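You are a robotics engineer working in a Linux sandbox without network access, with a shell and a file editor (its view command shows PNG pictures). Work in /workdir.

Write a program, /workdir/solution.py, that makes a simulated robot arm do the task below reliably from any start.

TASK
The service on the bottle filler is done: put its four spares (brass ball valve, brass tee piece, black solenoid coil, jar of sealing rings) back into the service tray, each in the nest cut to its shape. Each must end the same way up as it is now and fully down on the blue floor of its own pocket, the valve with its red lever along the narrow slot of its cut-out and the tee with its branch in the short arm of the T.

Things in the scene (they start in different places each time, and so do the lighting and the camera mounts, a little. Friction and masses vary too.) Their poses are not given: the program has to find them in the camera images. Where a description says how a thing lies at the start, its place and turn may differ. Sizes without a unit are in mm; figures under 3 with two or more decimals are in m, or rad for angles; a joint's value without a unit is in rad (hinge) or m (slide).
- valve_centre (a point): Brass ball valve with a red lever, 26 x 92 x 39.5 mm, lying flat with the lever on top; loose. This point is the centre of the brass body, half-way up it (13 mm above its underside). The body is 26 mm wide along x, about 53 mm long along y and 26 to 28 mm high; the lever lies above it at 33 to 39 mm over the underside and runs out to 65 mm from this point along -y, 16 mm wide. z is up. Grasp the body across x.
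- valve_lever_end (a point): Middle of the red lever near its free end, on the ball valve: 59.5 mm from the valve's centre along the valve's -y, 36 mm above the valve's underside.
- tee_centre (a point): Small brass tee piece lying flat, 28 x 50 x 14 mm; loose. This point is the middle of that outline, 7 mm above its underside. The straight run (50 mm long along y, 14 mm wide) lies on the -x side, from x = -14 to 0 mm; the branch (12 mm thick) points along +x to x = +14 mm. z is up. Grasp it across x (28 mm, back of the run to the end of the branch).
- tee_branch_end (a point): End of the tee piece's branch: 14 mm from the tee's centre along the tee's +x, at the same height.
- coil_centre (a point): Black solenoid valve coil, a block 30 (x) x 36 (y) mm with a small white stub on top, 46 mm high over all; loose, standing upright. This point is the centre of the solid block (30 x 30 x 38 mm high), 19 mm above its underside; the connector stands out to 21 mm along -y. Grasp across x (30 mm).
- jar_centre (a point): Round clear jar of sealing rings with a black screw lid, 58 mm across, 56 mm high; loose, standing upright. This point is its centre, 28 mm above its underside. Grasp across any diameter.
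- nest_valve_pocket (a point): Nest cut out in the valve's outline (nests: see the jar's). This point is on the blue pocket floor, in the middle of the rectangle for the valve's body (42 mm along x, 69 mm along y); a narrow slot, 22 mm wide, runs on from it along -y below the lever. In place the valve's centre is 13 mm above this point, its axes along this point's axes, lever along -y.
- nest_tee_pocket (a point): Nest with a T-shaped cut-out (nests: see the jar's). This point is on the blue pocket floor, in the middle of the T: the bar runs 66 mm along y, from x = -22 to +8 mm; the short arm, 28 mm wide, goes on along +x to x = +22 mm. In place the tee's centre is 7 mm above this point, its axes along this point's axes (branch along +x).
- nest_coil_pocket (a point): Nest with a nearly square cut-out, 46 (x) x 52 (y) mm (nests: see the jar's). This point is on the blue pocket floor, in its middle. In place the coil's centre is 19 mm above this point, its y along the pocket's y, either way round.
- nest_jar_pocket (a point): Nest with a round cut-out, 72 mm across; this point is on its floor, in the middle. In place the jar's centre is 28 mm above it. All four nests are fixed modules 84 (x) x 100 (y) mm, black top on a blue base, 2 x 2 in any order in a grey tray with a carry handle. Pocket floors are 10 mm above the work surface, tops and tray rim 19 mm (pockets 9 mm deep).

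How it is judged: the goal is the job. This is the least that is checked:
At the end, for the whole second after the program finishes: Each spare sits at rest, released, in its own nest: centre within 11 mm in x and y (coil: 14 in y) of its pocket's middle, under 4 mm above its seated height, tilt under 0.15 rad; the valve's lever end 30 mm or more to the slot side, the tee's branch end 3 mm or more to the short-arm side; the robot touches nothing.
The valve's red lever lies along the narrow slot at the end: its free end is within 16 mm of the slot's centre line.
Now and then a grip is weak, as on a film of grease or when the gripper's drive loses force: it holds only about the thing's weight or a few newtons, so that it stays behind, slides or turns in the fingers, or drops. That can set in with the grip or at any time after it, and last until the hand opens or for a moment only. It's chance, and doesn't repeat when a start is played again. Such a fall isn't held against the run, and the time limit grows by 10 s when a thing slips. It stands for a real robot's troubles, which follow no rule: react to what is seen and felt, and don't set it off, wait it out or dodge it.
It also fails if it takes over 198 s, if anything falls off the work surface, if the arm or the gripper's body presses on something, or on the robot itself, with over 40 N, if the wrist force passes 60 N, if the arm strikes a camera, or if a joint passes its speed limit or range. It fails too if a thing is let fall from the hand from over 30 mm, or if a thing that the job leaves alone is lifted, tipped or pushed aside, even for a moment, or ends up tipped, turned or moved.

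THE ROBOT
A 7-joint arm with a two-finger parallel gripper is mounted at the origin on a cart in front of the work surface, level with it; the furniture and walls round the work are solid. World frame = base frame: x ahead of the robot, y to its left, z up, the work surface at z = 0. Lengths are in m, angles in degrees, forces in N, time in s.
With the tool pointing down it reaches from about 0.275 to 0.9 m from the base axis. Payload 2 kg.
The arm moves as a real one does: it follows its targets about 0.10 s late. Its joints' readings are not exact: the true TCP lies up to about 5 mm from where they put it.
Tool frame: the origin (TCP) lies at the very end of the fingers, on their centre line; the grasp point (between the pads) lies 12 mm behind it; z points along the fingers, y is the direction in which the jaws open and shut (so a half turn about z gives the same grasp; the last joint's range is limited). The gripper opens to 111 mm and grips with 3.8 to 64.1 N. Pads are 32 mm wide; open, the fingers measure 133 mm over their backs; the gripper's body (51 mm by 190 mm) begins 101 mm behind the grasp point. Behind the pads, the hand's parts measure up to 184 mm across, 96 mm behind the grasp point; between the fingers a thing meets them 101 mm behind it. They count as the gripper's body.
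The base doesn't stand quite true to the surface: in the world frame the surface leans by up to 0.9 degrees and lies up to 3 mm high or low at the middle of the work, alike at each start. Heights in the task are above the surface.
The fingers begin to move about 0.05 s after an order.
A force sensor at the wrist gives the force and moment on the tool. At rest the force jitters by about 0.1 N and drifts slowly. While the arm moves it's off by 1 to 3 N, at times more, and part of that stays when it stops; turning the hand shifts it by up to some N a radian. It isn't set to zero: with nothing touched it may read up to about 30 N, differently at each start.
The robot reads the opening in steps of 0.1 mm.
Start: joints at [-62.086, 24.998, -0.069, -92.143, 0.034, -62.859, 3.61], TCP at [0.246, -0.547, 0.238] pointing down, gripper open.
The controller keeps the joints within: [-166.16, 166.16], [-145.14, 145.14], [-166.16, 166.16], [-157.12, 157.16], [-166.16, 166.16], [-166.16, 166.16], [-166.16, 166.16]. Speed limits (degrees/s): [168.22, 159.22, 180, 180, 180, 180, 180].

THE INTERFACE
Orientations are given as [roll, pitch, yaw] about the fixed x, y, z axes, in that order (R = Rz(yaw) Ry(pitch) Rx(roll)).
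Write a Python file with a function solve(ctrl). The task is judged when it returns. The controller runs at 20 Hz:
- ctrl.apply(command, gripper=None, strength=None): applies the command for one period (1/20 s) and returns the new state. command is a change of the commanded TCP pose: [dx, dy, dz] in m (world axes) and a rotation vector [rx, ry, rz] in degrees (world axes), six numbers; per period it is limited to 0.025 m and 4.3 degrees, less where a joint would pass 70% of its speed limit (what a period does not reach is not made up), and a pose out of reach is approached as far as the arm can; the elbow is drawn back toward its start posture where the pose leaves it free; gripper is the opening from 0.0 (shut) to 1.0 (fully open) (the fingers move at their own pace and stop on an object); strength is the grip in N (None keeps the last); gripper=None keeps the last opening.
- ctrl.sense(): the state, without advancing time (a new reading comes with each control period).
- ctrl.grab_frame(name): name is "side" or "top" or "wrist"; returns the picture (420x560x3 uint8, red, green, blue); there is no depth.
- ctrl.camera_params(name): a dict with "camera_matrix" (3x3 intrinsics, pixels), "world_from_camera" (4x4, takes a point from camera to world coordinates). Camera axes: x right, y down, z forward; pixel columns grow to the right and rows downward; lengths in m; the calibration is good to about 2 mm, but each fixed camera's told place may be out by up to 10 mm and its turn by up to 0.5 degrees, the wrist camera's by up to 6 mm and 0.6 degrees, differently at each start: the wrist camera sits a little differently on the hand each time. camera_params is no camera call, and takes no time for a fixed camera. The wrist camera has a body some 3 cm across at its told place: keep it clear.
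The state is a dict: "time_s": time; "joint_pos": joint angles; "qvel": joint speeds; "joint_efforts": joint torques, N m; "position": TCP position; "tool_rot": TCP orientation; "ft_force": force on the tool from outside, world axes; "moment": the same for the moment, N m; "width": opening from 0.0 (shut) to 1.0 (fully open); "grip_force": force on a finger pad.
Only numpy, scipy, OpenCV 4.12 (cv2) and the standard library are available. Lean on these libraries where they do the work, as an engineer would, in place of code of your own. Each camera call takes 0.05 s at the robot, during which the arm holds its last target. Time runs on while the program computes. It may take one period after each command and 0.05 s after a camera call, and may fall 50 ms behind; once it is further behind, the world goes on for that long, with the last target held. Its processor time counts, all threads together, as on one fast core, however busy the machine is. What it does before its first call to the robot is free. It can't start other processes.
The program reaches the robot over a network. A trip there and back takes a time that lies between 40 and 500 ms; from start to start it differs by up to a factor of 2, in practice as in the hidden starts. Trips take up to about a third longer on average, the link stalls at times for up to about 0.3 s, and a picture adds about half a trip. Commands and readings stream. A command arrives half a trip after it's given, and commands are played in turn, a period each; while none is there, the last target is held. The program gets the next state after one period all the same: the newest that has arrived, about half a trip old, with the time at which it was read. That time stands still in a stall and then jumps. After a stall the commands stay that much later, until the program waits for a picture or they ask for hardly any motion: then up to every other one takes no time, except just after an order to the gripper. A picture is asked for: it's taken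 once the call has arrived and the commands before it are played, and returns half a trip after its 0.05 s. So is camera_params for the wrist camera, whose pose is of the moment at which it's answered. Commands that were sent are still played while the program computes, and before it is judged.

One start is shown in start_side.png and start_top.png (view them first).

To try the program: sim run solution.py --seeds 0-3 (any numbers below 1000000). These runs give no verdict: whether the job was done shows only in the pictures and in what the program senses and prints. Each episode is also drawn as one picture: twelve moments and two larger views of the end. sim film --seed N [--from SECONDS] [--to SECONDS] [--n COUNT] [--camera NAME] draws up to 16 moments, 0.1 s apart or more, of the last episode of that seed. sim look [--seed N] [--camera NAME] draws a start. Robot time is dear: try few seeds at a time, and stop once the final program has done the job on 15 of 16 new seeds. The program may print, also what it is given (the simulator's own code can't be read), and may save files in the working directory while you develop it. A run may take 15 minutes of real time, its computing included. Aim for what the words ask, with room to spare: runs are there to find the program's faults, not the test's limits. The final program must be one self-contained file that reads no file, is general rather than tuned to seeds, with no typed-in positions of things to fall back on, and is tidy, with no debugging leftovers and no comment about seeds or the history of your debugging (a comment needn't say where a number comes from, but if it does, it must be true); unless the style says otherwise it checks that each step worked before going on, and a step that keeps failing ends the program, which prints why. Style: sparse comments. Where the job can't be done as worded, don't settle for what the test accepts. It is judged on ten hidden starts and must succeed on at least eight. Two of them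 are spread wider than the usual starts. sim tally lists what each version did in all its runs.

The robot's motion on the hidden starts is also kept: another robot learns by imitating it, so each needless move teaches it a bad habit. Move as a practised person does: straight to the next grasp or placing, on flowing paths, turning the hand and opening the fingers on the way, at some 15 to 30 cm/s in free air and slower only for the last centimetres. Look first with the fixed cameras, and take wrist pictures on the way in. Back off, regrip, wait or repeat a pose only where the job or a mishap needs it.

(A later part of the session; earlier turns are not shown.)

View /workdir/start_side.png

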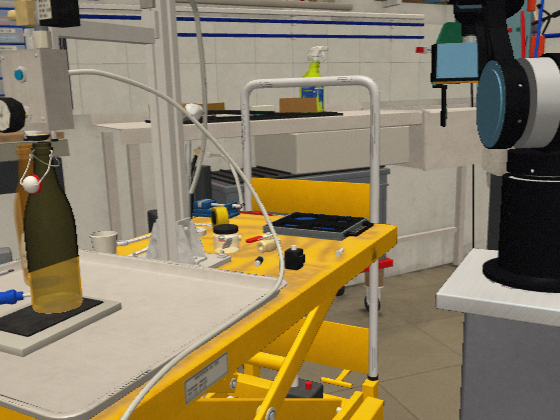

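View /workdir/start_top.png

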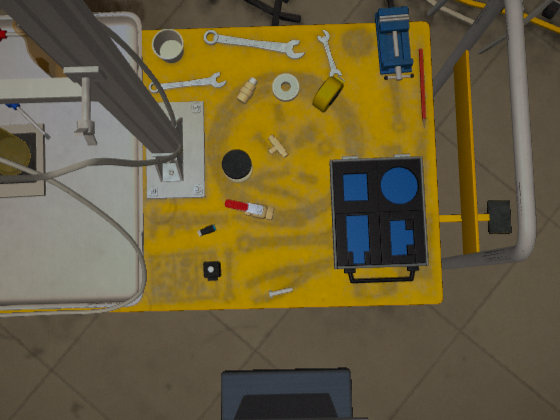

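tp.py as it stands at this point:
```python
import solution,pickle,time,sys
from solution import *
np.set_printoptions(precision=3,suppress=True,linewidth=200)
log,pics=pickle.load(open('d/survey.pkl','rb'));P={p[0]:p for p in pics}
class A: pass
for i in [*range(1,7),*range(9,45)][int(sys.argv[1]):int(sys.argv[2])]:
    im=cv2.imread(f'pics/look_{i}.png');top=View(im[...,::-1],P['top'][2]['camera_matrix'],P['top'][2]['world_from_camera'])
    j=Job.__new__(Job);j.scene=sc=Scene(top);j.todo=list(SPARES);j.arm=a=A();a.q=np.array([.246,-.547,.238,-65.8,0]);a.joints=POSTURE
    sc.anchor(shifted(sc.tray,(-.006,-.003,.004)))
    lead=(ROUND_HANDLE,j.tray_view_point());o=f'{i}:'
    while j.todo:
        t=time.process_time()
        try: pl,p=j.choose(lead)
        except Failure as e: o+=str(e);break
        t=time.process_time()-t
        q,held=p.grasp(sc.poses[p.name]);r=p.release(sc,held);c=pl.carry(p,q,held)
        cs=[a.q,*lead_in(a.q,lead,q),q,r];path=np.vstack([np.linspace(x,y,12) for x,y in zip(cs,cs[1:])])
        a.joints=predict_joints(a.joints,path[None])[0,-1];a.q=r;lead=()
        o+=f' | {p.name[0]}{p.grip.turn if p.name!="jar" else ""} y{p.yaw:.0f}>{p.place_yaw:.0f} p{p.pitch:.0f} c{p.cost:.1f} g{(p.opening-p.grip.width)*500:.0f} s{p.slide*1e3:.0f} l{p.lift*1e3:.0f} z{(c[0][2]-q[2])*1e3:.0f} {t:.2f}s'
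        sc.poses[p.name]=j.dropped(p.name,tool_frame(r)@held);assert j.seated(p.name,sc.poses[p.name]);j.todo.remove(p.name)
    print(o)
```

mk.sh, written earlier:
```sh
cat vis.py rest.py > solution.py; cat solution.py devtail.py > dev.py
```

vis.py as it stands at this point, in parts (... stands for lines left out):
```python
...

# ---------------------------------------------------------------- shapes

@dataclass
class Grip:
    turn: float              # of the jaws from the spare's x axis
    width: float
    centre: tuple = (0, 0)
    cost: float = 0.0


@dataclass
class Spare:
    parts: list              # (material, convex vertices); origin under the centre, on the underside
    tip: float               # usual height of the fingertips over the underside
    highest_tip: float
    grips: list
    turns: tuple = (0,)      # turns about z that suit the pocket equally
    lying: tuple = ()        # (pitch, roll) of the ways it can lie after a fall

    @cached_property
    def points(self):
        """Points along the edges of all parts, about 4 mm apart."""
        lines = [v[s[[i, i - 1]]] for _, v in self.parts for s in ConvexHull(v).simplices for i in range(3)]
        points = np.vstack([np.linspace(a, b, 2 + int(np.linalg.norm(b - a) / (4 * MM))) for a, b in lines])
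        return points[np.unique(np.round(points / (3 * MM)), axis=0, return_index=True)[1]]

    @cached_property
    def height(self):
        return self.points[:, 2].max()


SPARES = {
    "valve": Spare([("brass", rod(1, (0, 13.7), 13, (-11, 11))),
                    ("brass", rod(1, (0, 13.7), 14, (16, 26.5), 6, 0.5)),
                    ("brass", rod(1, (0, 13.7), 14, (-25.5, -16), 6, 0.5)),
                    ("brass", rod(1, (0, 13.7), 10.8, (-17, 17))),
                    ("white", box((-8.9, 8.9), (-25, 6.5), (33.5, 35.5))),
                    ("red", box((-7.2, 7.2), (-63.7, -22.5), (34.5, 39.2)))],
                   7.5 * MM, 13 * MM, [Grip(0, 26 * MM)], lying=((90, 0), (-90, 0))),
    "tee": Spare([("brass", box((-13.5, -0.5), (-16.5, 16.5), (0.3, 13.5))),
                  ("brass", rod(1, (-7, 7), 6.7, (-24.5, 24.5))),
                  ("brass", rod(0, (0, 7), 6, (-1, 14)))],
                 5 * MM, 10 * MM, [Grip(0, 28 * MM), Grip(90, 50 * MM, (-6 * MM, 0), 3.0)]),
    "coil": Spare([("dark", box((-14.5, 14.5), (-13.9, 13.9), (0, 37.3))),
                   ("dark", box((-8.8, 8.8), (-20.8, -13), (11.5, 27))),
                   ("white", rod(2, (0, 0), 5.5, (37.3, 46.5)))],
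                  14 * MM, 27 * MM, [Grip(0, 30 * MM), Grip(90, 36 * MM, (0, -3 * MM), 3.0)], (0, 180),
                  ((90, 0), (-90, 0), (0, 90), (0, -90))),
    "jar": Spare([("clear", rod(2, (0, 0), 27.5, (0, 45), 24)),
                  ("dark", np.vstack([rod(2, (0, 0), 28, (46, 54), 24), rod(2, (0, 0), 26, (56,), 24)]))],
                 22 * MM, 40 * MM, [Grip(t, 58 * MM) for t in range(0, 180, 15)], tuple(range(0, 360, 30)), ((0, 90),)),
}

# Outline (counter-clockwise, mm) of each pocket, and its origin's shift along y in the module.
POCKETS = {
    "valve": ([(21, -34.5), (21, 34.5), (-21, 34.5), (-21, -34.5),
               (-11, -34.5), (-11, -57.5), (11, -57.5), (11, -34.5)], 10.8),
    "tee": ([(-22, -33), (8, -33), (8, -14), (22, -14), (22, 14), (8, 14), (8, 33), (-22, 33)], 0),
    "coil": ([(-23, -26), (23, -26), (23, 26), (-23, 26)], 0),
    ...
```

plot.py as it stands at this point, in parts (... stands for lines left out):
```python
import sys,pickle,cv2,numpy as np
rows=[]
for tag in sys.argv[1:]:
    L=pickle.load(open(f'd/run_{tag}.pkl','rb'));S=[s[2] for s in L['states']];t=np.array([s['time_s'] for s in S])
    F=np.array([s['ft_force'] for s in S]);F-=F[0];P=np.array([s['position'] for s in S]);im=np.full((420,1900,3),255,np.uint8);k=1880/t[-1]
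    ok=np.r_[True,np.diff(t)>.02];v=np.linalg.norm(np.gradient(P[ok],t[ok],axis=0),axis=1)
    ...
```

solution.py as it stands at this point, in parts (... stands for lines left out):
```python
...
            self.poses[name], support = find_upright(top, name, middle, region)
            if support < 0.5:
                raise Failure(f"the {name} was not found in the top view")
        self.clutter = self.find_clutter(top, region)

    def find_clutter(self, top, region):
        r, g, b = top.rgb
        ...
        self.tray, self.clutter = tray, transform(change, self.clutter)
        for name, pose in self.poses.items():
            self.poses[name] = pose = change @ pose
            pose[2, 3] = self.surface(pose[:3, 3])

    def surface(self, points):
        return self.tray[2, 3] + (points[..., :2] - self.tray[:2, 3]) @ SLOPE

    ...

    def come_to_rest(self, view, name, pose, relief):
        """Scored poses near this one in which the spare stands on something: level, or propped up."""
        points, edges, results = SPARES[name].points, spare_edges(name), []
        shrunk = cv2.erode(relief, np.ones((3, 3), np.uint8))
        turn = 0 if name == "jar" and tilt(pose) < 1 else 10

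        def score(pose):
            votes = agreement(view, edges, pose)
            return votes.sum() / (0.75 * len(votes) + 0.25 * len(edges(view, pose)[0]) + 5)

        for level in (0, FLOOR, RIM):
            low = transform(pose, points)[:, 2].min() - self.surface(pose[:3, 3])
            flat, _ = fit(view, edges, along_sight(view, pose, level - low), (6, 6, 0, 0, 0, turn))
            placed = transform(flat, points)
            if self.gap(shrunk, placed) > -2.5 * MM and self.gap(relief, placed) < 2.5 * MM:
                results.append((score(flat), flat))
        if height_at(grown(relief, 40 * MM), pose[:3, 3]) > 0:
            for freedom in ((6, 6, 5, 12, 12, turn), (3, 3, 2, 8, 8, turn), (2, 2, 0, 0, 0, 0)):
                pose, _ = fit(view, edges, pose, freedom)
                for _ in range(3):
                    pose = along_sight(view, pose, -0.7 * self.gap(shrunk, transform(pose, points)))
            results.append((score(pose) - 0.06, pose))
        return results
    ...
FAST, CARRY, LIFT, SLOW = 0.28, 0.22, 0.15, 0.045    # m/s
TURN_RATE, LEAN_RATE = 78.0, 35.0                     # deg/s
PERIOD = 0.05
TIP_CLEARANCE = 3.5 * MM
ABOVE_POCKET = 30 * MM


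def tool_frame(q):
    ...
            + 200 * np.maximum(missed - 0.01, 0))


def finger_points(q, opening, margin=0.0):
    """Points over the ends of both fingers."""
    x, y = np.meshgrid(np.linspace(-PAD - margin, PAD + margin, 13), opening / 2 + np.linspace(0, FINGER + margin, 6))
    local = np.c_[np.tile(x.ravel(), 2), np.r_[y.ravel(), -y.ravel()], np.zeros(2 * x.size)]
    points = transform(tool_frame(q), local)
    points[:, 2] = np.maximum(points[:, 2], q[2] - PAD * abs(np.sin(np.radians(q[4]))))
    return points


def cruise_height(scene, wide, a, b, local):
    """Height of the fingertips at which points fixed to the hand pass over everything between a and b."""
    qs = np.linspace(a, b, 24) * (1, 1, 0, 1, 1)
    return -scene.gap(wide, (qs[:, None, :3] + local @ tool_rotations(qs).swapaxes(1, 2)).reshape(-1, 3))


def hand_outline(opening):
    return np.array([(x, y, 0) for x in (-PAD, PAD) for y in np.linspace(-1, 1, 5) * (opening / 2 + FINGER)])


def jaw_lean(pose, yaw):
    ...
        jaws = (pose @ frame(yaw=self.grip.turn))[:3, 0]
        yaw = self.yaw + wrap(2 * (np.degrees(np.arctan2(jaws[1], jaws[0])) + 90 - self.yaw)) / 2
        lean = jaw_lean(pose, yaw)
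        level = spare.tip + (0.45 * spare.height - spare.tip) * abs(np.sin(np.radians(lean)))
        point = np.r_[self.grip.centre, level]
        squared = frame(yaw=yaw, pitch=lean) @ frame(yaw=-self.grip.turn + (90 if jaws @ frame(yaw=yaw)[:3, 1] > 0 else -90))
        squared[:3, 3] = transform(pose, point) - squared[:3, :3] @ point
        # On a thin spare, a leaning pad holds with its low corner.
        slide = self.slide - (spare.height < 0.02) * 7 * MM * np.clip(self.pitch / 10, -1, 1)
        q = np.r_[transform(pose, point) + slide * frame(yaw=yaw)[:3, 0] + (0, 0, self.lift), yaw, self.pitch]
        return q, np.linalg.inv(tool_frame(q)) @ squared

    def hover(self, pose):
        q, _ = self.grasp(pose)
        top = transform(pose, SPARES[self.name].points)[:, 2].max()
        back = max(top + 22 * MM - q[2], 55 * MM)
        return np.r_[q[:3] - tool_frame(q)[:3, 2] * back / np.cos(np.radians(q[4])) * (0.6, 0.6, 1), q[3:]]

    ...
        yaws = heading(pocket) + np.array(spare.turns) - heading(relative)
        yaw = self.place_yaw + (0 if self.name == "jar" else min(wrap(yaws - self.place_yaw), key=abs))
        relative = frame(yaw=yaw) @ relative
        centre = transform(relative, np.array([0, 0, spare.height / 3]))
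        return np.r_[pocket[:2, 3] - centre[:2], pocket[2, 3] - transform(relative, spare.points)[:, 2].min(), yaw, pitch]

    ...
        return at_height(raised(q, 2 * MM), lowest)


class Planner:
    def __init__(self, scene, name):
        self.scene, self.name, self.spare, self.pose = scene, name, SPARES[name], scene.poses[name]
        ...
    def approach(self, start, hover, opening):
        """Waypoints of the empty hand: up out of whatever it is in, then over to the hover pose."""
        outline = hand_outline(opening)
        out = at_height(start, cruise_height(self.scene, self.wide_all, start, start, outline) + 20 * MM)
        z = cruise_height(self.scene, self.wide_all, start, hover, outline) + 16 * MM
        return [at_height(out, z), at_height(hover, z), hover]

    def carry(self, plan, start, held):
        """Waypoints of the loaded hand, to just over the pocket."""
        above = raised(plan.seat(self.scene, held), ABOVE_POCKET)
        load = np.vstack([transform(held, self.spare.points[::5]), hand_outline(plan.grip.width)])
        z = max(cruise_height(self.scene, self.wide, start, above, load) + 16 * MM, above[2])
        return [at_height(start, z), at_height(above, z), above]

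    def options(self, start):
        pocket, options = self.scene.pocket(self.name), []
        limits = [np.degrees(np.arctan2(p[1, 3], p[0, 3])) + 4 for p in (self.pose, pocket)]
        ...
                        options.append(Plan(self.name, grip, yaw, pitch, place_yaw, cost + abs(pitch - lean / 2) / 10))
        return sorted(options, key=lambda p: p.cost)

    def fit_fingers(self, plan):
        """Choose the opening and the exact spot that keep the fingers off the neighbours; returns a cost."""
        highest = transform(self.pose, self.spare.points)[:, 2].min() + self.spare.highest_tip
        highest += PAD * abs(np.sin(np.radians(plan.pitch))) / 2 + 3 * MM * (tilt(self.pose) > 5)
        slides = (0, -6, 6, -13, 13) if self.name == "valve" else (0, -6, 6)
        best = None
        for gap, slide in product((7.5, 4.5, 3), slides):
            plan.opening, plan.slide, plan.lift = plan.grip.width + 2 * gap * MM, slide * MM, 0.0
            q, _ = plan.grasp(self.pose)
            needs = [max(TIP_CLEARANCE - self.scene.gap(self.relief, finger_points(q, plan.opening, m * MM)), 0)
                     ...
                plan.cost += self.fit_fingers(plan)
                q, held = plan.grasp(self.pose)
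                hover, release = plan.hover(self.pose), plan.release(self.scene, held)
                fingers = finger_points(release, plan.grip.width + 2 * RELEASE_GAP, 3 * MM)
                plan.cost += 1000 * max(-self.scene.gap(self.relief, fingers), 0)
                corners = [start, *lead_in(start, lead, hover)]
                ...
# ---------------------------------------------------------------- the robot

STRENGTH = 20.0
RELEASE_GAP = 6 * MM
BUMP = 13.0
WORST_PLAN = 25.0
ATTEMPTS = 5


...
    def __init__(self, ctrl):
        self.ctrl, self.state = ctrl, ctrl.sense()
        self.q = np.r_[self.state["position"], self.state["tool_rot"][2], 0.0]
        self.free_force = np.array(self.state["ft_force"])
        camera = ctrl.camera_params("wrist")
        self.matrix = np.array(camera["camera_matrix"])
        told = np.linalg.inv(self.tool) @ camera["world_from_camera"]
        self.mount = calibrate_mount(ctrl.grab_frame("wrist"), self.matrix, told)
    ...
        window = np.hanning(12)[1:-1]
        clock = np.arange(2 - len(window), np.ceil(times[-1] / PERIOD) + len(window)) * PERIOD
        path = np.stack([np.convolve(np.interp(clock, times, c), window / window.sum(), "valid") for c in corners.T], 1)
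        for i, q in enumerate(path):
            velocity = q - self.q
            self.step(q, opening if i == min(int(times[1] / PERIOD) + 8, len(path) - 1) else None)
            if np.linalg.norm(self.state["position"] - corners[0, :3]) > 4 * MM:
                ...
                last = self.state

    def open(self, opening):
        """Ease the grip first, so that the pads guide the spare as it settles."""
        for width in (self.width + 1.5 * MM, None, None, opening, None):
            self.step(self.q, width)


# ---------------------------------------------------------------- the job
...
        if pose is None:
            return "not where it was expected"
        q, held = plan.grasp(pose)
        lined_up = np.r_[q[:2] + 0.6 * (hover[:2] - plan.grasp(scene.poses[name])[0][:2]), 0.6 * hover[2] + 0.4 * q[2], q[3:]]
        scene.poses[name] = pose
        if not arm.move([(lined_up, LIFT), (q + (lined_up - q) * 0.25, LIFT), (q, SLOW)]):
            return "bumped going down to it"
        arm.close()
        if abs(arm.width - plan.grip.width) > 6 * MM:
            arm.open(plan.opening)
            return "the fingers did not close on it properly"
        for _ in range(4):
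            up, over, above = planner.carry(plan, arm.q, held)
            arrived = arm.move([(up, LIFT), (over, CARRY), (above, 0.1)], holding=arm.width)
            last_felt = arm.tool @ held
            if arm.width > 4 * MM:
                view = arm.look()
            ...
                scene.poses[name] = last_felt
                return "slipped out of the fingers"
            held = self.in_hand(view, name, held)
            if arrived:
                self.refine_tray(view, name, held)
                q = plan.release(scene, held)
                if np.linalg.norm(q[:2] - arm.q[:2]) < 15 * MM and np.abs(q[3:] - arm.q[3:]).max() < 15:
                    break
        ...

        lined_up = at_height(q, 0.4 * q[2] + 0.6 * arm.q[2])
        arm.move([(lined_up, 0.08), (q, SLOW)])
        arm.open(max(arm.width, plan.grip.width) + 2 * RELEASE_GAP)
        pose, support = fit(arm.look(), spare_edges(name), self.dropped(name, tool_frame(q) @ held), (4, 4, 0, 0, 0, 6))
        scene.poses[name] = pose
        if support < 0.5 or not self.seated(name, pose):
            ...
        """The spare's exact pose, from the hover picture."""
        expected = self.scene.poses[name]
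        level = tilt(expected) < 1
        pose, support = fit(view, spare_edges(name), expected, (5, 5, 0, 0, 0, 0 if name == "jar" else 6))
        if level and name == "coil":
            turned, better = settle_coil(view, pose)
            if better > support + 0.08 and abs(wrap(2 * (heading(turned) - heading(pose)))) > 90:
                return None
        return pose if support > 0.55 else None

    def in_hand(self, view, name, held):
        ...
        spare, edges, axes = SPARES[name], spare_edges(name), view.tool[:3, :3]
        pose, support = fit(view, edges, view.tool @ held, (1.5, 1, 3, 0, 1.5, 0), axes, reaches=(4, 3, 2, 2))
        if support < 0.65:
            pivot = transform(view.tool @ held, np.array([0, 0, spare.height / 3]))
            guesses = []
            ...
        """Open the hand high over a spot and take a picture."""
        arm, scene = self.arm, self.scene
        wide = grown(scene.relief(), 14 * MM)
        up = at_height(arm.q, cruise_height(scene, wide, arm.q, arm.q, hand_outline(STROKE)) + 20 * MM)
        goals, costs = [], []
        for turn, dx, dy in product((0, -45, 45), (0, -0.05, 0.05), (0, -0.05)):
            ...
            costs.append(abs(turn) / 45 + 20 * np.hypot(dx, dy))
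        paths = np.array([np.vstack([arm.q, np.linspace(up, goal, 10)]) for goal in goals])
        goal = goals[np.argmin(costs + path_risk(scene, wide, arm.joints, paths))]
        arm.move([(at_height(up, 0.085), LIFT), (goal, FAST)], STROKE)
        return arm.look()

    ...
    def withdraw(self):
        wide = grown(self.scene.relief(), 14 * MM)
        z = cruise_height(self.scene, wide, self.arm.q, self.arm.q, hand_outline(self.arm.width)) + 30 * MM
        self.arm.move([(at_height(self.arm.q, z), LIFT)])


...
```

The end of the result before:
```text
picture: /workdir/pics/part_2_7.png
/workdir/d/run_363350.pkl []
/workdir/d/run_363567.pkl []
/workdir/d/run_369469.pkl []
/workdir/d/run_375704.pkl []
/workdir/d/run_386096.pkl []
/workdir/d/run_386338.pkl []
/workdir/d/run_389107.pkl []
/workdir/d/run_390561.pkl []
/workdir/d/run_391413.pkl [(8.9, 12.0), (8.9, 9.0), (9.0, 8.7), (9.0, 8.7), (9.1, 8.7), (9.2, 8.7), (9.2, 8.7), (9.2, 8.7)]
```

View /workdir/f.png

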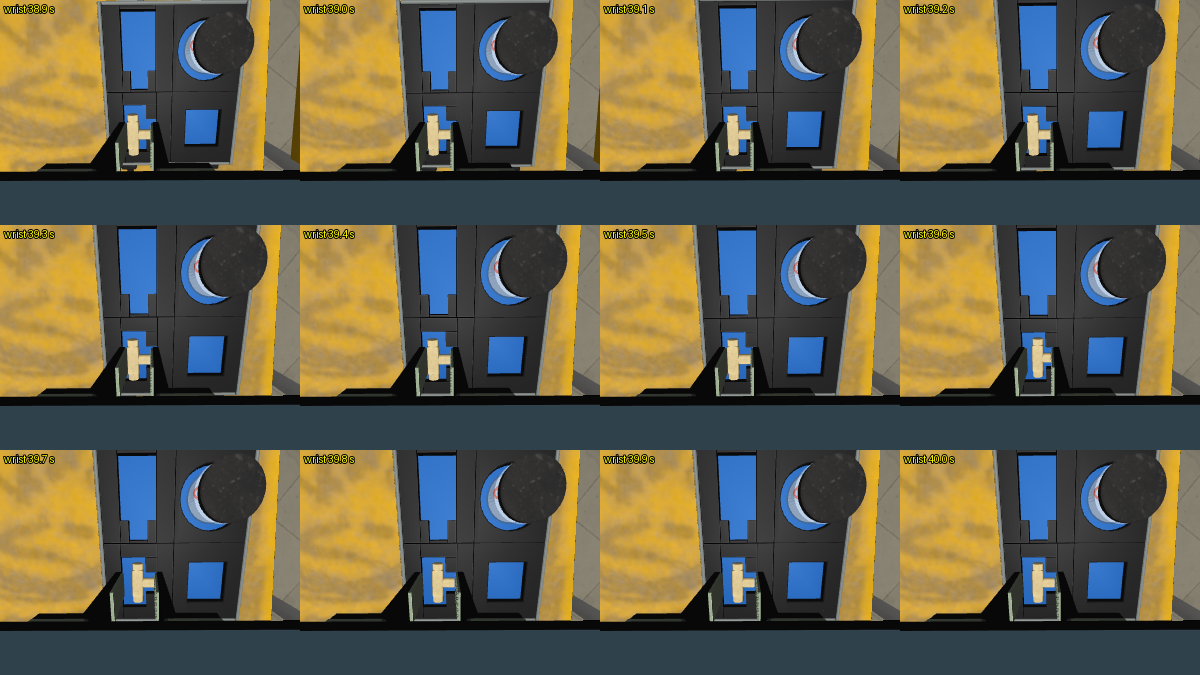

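```bash
cd /workdir; python3 - <<'E'
s=open('vis.py').read()
def rep(a,b,n=1):
    global s
    assert s.count(a)>=1,a
    s=s.replace(a,b)
a=s.index('@dataclass\nclass Grip');b=s.index('    @cached_property\n    def points')
s=s[:a]+'''@dataclass
class Grip:
    turn: float              # of the jaws from the spare's x axis
    width: float
    centre: tuple = (0, 0)
    cost: float = 0.0
    extra: float = 0.0       # more opening, to pass what stands out
    righting: bool = False   # only for standing a fallen spare up on the work surface


@dataclass
class Spare:
    parts: list              # (material, convex vertices); origin under the centre, on the underside
    middle: float            # height of the body's centre
    tips: tuple              # usual and greatest height of the fingertips over the underside
    grips: list
    turns: tuple = (0,)      # turns about z that suit the pocket equally
    lying: tuple = ()        # (pitch, roll) of the ways it can lie after a fall
    aim: tuple = (0, 0)      # where in the pocket it is let go

'''+s[b:]
rep('''    @cached_property
    def height(self):''','''    @cached_property
    def body(self):
        return self.points[self.points[:, 2] < 2 * self.middle + 3 * MM]

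    @cached_property
    def height(self):''')
a=s.index('SPARES = {');b=s.index('# Outline (counter')
s=s[:a]+'''SPARES = {
    "valve": Spare(
        [("brass", rod(1, (0, 13.7), 13, (-11, 11))), ("brass", rod(1, (0, 13.7), 10.8, (-17, 17))),
         ("brass", rod(1, (0, 13.7), 14, (16, 26.5), 6, 0.5)), ("brass", rod(1, (0, 13.7), 14, (-25.5, -16), 6, 0.5)),
         ("brass", rod(2, (0, 0), 5, (25, 33), 8)), ("white", rod(2, (0, 0), 4.5, (35.5, 39), 6)),
         ("white", box((-8.9, 8.9), (-25, 6.5), (33.5, 35.5))), ("red", box((-7.2, 7.2), (-63.7, -22.5), (33.5, 39.2)))],
        13 * MM, (7.5 * MM, 13 * MM), [Grip(0, 26 * MM), Grip(90, 53 * MM, righting=True)],
        lying=((90, 0), (-90, 0), (55, 0), (-55, 0))),
    # The tee's run falls first when it is let go, which swings it toward the branch.
    "tee": Spare(
        [("brass", box((-13.5, -0.5), (-16.5, 16.5), (0.3, 13.5))), ("brass", rod(1, (-7, 7), 6.7, (-24.5, 24.5))),
         ("brass", rod(0, (0, 7), 6, (-1, 14)))],
        7 * MM, (5.5 * MM, 10 * MM), [Grip(0, 28 * MM), Grip(90, 50 * MM, (-6 * MM, 0), 3.0)], aim=(-1.5 * MM, 0)),
    "coil": Spare(
        [("dark", box((-14.5, 14.5), (-13.9, 13.9), (0, 37.3))), ("dark", box((-8.8, 8.8), (-20.8, -13), (11.5, 27))),
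         ("white", rod(2, (0, 0), 5.5, (37.3, 46.5)))],
        19 * MM, (14 * MM, 27 * MM), [Grip(0, 30 * MM), Grip(90, 30 * MM, cost=5.0, extra=8 * MM)],
        turns=(0, 180), lying=((90, 0), (-90, 0), (0, 90), (0, -90))),
    "jar": Spare(
        [("clear", rod(2, (0, 0), 27.5, (0, 45), 24)),
         ("dark", np.vstack([rod(2, (0, 0), 28, (46, 54), 24), rod(2, (0, 0), 26, (56,), 24)]))],
        28 * MM, (22 * MM, 40 * MM), [Grip(turn, 57 * MM) for turn in range(0, 180, 15)],
        turns=tuple(range(0, 360, 30)), lying=((0, 90),)),
}

'''+s[b:]
open('vis.py','w').write(s)

s=open('rest.py').read()
rep("        self.clutter = self.find_clutter(top, region)\n","        self.homes = list(self.poses.values())\n        self.clutter = self.find_clutter(top, region)\n")
rep('''            pose[2, 3] = self.surface(pose[:3, 3])
''','''            pose[2, 3] = self.surface(pose[:3, 3])
        self.homes = [pose[:3, 3] for pose in self.poses.values()]
''')
rep("        self.homes = list(self.poses.values())\n","        self.homes = []\n")
rep('''        points, edges, results = SPARES[name].points, spare_edges(name), []''','''        points, body, edges, results = SPARES[name].points, SPARES[name].body, spare_edges(name), []''')
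rep('''            return votes.sum() / (0.75 * len(votes) + 0.25 * len(edges(view, pose)[0]) + 5)''','''            sunk = max(-self.gap(shrunk, transform(pose, points)) - 2.5 * MM, 0)
            return votes.sum() / (0.75 * len(votes) + 0.25 * len(edges(view, pose)[0]) + 5) - 30 * sunk''')
rep('''            low = transform(pose, points)[:, 2].min()''','''            low = transform(pose, body)[:, 2].min()''')
rep('''            placed = transform(flat, points)
''','''            placed = transform(flat, body)
''')
rep("-0.7 * self.gap(shrunk, transform(pose, points)))","-0.7 * self.gap(shrunk, transform(pose, body)))")
rep("TIP_CLEARANCE = 3.5 * MM","TIP_CLEARANCE = 3.2 * MM\nRELEASE_GAP = 7 * MM")
rep("RELEASE_GAP = 6 * MM\n","")
a=s.index("def finger_points");b=s.index("def cruise_height")
s=s[:a]+'''def finger_points(q, opening, margin=0.0):
    """Points over the ends of both fingers and up their edges."""
    across = opening / 2 + np.linspace(0, FINGER + margin, 6)
    ends = product(np.linspace(-PAD - margin, PAD + margin, 13), across, (0,))
    edges = product((-PAD, PAD), across[::2], np.arange(-10, -100, -10) * MM)
    local = np.array([*ends, *edges])
    points = transform(tool_frame(q), np.vstack([local, local * (1, -1, 1)]))
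    points[:, 2] = np.maximum(points[:, 2], q[2] - PAD * abs(np.sin(np.radians(q[4]))))
    return points


def drawn_back(q, z):
    """The hand pose backed along the fingers up to height z."""
    axis = tool_frame(q)[:3, 2]
    return np.r_[q[:3] + axis * max(z - q[2], 0) / axis[2], q[3:]]


'''+s[b:]
rep('''    cost: float
    opening''','''    cost: float
    stand: np.ndarray = None  # pose on the work surface to stand it up at, in place of the pocket
    opening''')
rep('''        level = spare.tip + (0.45 * spare.height - spare.tip) * abs(np.sin(np.radians(lean)))
''','''        fallen = ramp(abs(lean), 20, 45)
        level = spare.tips[0] + (spare.middle - spare.tips[0]) * fallen
''')
rep('''        q = np.r_[transform(pose, point) + slide * frame(yaw=yaw)[:3, 0] + (0, 0, self.lift), yaw, self.pitch]
''','''        reach = np.array([0, 0, 3 * MM * fallen])
        if self.grip.righting:    # one finger has to pass the lever
            between = np.radians(abs(lean - self.pitch))
            reach[0] = np.sign(lean) * min(20 * np.sin(between) - 9 * np.cos(between) - 19, 0) * MM
        offset = frame(yaw=yaw, pitch=self.pitch, roll=180)[:3, :3] @ reach + slide * frame(yaw=yaw)[:3, 0]
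        q = np.r_[transform(pose, point) + offset + (0, 0, self.lift), yaw, self.pitch]
''')
a=s.index("        back = max(top + 22");b=s.index("class Planner")
s=s[:a]+'''        return drawn_back(q, max(top + 22 * MM, q[2] + 55 * MM))

    def seat(self, scene, held):
        """The hand pose at which the held spare stands on the floor of its place."""
        spare = SPARES[self.name]
        place = scene.pocket(self.name) if self.stand is None else self.stand
        pitch = np.clip(-jaw_lean(frame(roll=180) @ held, 0), -MOST_PITCH, MOST_PITCH)
        relative = frame(pitch=pitch, roll=180) @ held
        upright = frame(pitch=-jaw_lean(relative, 0)) @ relative
        yaws = heading(place) + np.array(spare.turns) - heading(upright)
        yaw = self.place_yaw + (0 if self.name == "jar" else min(wrap(yaws - self.place_yaw), key=abs))
        relative = frame(yaw=yaw) @ relative
        xy = transform(place, np.r_[spare.aim, 0]) - transform(relative, np.array([0, 0, spare.middle]))
        return np.r_[xy[:2], place[2, 3] - transform(relative, spare.points)[:, 2].min(), yaw, pitch]

    def release(self, scene, held):
        """A pocket is too tight for the fingers: they stay over the rim, and the spare settles the last bit."""
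        q = self.seat(scene, held)
        ledge = scene.surface(q[:3]) + (RIM if self.stand is None else 0)
        return at_height(raised(q, 2 * MM), ledge + TIP_CLEARANCE + PAD * abs(np.sin(np.radians(q[4]))))

    @property
    def release_opening(self):
        return self.grip.width + self.grip.extra + 2 * RELEASE_GAP


'''+s[b:]
rep("ABOVE_POCKET = 30 * MM","ABOVE_POCKET = 30 * MM\nMOST_PITCH = 50.0")
rep('''        out = at_height(start, cruise_height(self.scene, self.wide_all, start, start, outline) + 20 * MM)
        z = cruise_height(self.scene, self.wide_all, start, hover, outline) + 16 * MM
''','''        out = drawn_back(start, cruise_height(self.scene, self.wide_all, start, start, outline) + 20 * MM)
        z = cruise_height(self.scene, self.wide_all, out, hover, outline) + 16 * MM
''')
a=s.index("    def options(self");b=s.index("    def fit_fingers")
s=s[:a]+'''    def free_stands(self):
        """Clear places on the work surface: where the spare lies now, or where any of the spares began."""
        here = np.r_[self.pose[:2, 3], self.scene.surface(self.pose[:3, 3])]
        stands = [frame(spot, yaw) for spot in (here, *self.scene.homes) for yaw in range(0, 360, 45)]
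        return [s for s in stands if self.scene.gap(self.wide, transform(s, self.spare.points)) > -3 * MM]

    def options(self, start):
        def middle_yaw(pose):    # of the last joint's range
            return np.degrees(np.arctan2(pose[1, 3], pose[0, 3])) + 4

        def leg_cost(a, b, turn, speed, end_yaw):
            off = abs(end_yaw - middle_yaw(b))
            time = max(np.linalg.norm(a[:2] - b[:2, 3]) / speed, abs(turn) / TURN_RATE)
            return time + (abs(turn) + off) / 300 + max(off - 160, 0) / 10 if off < 185 else np.inf

        pocket, options = self.scene.pocket(self.name), []
        for grip, half in product(self.spare.grips, range(-2, 3)):
            jaws = (self.pose @ frame(yaw=grip.turn))[:3, 0]
            yaw = wrap(np.degrees(np.arctan2(jaws[1], jaws[0])) + 90) + 180 * half
            lean = jaw_lean(self.pose, yaw)
            to_grasp = grip.cost + leg_cost(start, self.pose, yaw - start[3], FAST, yaw)
            if abs(jaws[2]) > 0.55 or to_grasp == np.inf or (grip.righting and abs(lean) < 35):
                continue
            upright = frame(yaw=yaw) @ frame(pitch=-lean) @ frame(yaw=-yaw) @ self.pose
            usual = lean - 65 * np.sign(lean) if grip.righting else lean / 2
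            pitches = [p for p in usual + np.arange(-20, 21, 5) if abs(p) <= MOST_PITCH + 1
                       and (abs(p - usual) <= 10 if grip.righting else abs(p - lean) <= MOST_PITCH + 12)]
            for stand, turn, whole in product(self.free_stands() if grip.righting else [None], self.spare.turns, (-360, 0, 360)):
                place = pocket if stand is None else stand
                place_yaw = yaw + wrap(heading(place) + turn - heading(upright)) + whole
                cost = to_grasp + leg_cost(self.pose[:3, 3], place, place_yaw - yaw, CARRY, place_yaw)
                options += [Plan(self.name, grip, yaw, p, place_yaw, cost + abs(p - usual) / 10, stand)
                            for p in pitches if cost < np.inf]
        return sorted(options, key=lambda p: p.cost)

'''+s[b:]
rep("transform(self.pose, self.spare.points)[:, 2].min() + self.spare.highest_tip","transform(self.pose, self.spare.body)[:, 2].min() + self.spare.tips[1]")
rep('''        slides = (0, -6, 6, -13, 13) if self.name == "valve" else (0, -6, 6)''','''        slides = (0,) if plan.grip.righting else (0, -6, 6, -13, 13) if self.name == "valve" else (0, -6, 6)''')
rep("plan.grip.width + 2 * gap * MM, slide","plan.grip.width + plan.grip.extra + 2 * gap * MM, slide")
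rep("plan.grip.width + 2 * RELEASE_GAP, 3 * MM)","plan.release_opening, 3 * MM)")
rep("hand_outline(plan.grip.width)])","hand_outline(plan.grip.width)])")
rep('''        for width in (self.width + 1.5 * MM, None, None, opening, None):
            self.step(self.q, width)
''','''        for order in (opening, None, None, None):
            self.step(self.q, order)
''')
rep('''        """Ease the grip first, so that the pads guide the spare as it settles."""\n''','')
rep('''> 4 * MM:
                for share''','''> 4 * MM:
                self.slipped_at = self.tool
                for share''')
rep('''        self.free_force = np.array(self.state["ft_force"])
''','''        self.free_force = np.array(self.state["ft_force"])
        self.slipped_at = None
''')
rep('''        for i, q in enumerate(path):
            velocity''','''        self.slipped_at = None
        for i, q in enumerate(path):
            velocity''')
rep("last_felt = arm.tool @ held","last_felt = (arm.tool if arm.slipped_at is None else arm.slipped_at) @ held")
rep("arm.open(max(arm.width, plan.grip.width) + 2 * RELEASE_GAP)\n","""arm.open(plan.release_opening)
        if plan.stand is not None:
            scene.poses[name] = plan.stand
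            return "stood up again on the work surface"
""")
rep("if abs(arm.width - plan.grip.width) > 6 * MM:","if not -6 * MM < arm.width - plan.grip.width < 8 * MM:")
rep("np.array([0, 0, spare.height / 3])","np.array([0, 0, spare.middle])")
rep('''        lined_up = np.r_[q[:2] + 0.6 * (hover[:2] - plan.grasp(scene.poses[name])[0][:2]), 0.6 * hover[2] + 0.4 * q[2], q[3:]]
''','''        lined_up = drawn_back(q, 0.65 * hover[2] + 0.35 * q[2])
''')
rep("(q + (lined_up - q) * 0.25, LIFT)","(drawn_back(q, q[2] + 10 * MM), LIFT)")
rep('''        pose, support = fit(view, spare_edges(name), expected, (5, 5, 0, 0, 0, 0 if name == "jar" else 6))
''','''        tipping = 0 if level else 3
        pose, support = fit(view, spare_edges(name), expected, (5, 5, 0, tipping, tipping, 0 if name == "jar" and level else 6))
''')
rep("return pose if support > 0.55 else None","return pose if support > (0.55 if level else 0.4) else None")
rep('''        up = at_height(arm.q, cruise_height(scene, wide, arm.q, arm.q, hand_outline(STROKE)) + 20 * MM)''','''        up = drawn_back(arm.q, max(cruise_height(scene, wide, arm.q, arm.q, hand_outline(STROKE)) + 20 * MM, 0.085))''')
rep("[(at_height(up, 0.085), LIFT), (goal","[(up, LIFT), (goal")
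rep("self.arm.move([(at_height(self.arm.q, z), LIFT)])","self.arm.move([(drawn_back(self.arm.q, z), LIFT)])")
rep('''            if arrived:
                self.refine_tray(view, name, held)
''','''            if arrived:
                self.refine_tray(view, name, held)
''')
rep("ATTEMPTS = 5","ATTEMPTS = 6")
open('rest.py','w').write(s)
E
sh mk.sh; cat > tl.py <<'E'
from solution import *
import pickle,tv,solution,time,sys
tv.find_steps=solution.find_steps
np.set_printoptions(precision=1,suppress=True,linewidth=200)
o=[]
for a in sys.argv[1:]:
    tag,k,name=a.split(':');k=int(k)
    L=pickle.load(open(f'd/run_{tag}.pkl','rb'));K=L['cam_wrist']['camera_matrix'];c=L['cam_top'];sc=Scene(View(L['frames'][1][1],c['camera_matrix'],c['world_from_camera']))
    for i,fn,n,vp,tool,p0,p1,s in L['fits']:
        if fn=='come_in':sc.anchor(frame(p1[:3,3],heading(p1)))
        if fn=='transfer' and i<k:sc.poses[n]=p1
        if i==k:v=View(L['frames'][i][1],K,vp,tool,L['frames'][i][2]['width']*STROKE);st=L['frames'][i][2]
    t=time.process_time();p=sc.locate(v,name,transform(v.tool,np.array([.03,0,.1])));print(a,time.process_time()-t,p[:3,3]*1e3,tilt(p),agreement(v,spare_edges(name),p).mean())
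    o.append(tv.over(v,spare_edges(name),p));sc.poses[name]=p
    q=np.r_[st['position'],st['tool_rot'][2],0];az=np.degrees(np.arctan2(q[1],q[0]))-st['joint_pos'][6];q[3]=az+wrap(q[3]-az)
    t=time.process_time();pl=Planner(sc,name);b=pl.best(q,np.radians(st['joint_pos']));print('   ',time.process_time()-t,b and (b.grip,b.yaw,b.pitch,b.place_yaw,b.cost,b.opening,b.lift,None if b.stand is None else b.stand[:3,3]*1e3))
    if b:g,h=b.grasp(p);print('   ',g*[1e3,1e3,1e3,1,1],b.release(sc,h)*[1e3,1e3,1e3,1,1],b.seat(sc,h)[2]*1e3,tilt(tool_frame(b.release(sc,h))@h))
tv.sheet(o,4)
E
python3 tl.py 369469:17:valve 369469:19:valve 363567:18:valve 386096:24:coil 386096:26:coil 386096:18:valve 386096:12:tee 386096:5:jar; python3 tp.py 0 12
```

View /workdir/m.png

```text
1: | c0 y39>-12 p0 c3.9 g8 s0 l0 z38 0.10s | t0 y122>-12 p-10 c5.9 g7 s0 l1 z36 0.06s | j y-0>-12 p0 c1.9 g8 s0 l0 z40 0.07s | v0 y-41>-12 p0 c2.4 g8 s0 l0 z40 0.05s
2: | c0 y53>11 p0 c4.8 g8 s0 l0 z56 0.06s | t0 y-122>11 p5 c5.3 g7 s0 l0 z54 0.05s | v0 y-47>-169 p0 c4.1 g8 s0 l0 z41 0.05s | j y-76>-64 p0 c4.8 g8 s0 l0 z67 0.20s
3: | v0 y7>-188 p0 c8.7 g8 s0 l0 z41 0.06s | c0 y-89>-8 p0 c3.3 g8 s0 l0 z64 0.05s | t0 y146>-8 p0 c6.4 g7 s0 l0 z38 0.05s | j y1>-8 p-5 c2.4 g8 s0 l0 z39 0.15s
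4: | j y-15>-12 p0 c3.6 g8 s0 l0 z39 0.08s | t0 y67>3 p0 c4.2 g7 s0 l0 z39 0.05s | v0 y-15>3 p0 c2.7 g8 s0 l0 z39 0.05s | c0 y-45>3 p0 c6.1 g8 s0 l0 z67 0.09s
5: | j y-15>-23 p0 c3.8 g8 s0 l0 z40 0.08s | v0 y-100>-8 p0 c3.7 g8 s0 l0 z40 0.05s | c0 y-80>-8 p5 c3.1 g8 s0 l0 z38 0.05s | t0 y22>-8 p0 c1.5 g7 s0 l0 z39 0.05s
6: | v0 y-55>-4 p0 c5.1 g8 s0 l0 z38 0.06s | j y0>-4 p0 c1.5 g8 s0 l0 z38 0.07s | t0 y-1>-184 p0 c5.0 g7 s0 l0 z39 0.05s | c0 y-22>-4 p20 c6.9 g8 s0 l0 z38 0.05s
9: | t0 y28>-4 p0 c4.5 g7 s0 l0 z38 0.06s | c0 y2>-4 p0 c4.1 g8 s0 l0 z39 0.05s | v0 y3>-184 p-5 c5.8 g8 s0 l0 z73 0.05s | j y-120>-94 p0 c2.5 g8 s0 l0 z38 0.07s
10: | j y-47>-20 p0 c5.5 g8 s0 l0 z40 0.08s | t0 y-128>-5 p0 c4.8 g5 s0 l0 z50 0.09s | v0 y136>-5 p0 c5.2 g8 s0 l0 z42 0.05s | c90 y-104>-95 p15 c10.2 g12 s0 l0 z65 0.17s
11: | j y-30>-22 p0 c3.3 g8 s0 l0 z41 0.08s | c0 y21>8 p0 c4.5 g8 s0 l0 z39 0.05s | t0 y71>8 p0 c3.0 g7 s0 l0 z41 0.05s | v0 y-61>8 p0 c2.6 g8 s0 l0 z39 0.05s
12: | v0 y-75>6 p0 c3.9 g8 s0 l0 z40 0.07s | t0 y-17>6 p-5 c5.3 g7 s0 l0 z73 0.09s | c0 y-68>6 p0 c2.7 g8 s0 l0 z37 0.05s | j y-0>6 p0 c1.9 g8 s0 l0 z40 0.07s
13: | j y-15>-21 p0 c4.5 g8 s0 l0 z58 0.08s | v0 y40>-6 p0 c1.9 g8 s0 l0 z39 0.05s | t0 y160>-6 p0 c5.9 g7 s0 l0 z40 0.05s | c0 y40>-6 p-15 c4.3 g8 s0 l0 z64 0.05s
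14: | j y1>-11 p0 c3.8 g8 s0 l0 z50 0.08s | t90 y-94>79 p5 c8.2 g8 s0 l0 z38 0.09s | c0 y10>-11 p0 c4.0 g8 s0 l0 z58 0.05s | v0 y19>-11 p0 c1.5 g8 s0 l0 z39 0.05s
Traceback (most recent call last):
  File "/workdir/tl.py", line 13, in <module>
    t=time.process_time();p=sc.locate(v,name,transform(v.tool,np.array([.03,0,.1])));print(a,time.process_time()-t,p[:3,3]*1e3,tilt(p),agreement(v,spare_edges(name),p).mean())
                                                                                                                   ~^^^^^^
TypeError: 'NoneType' object is not subscriptable
```

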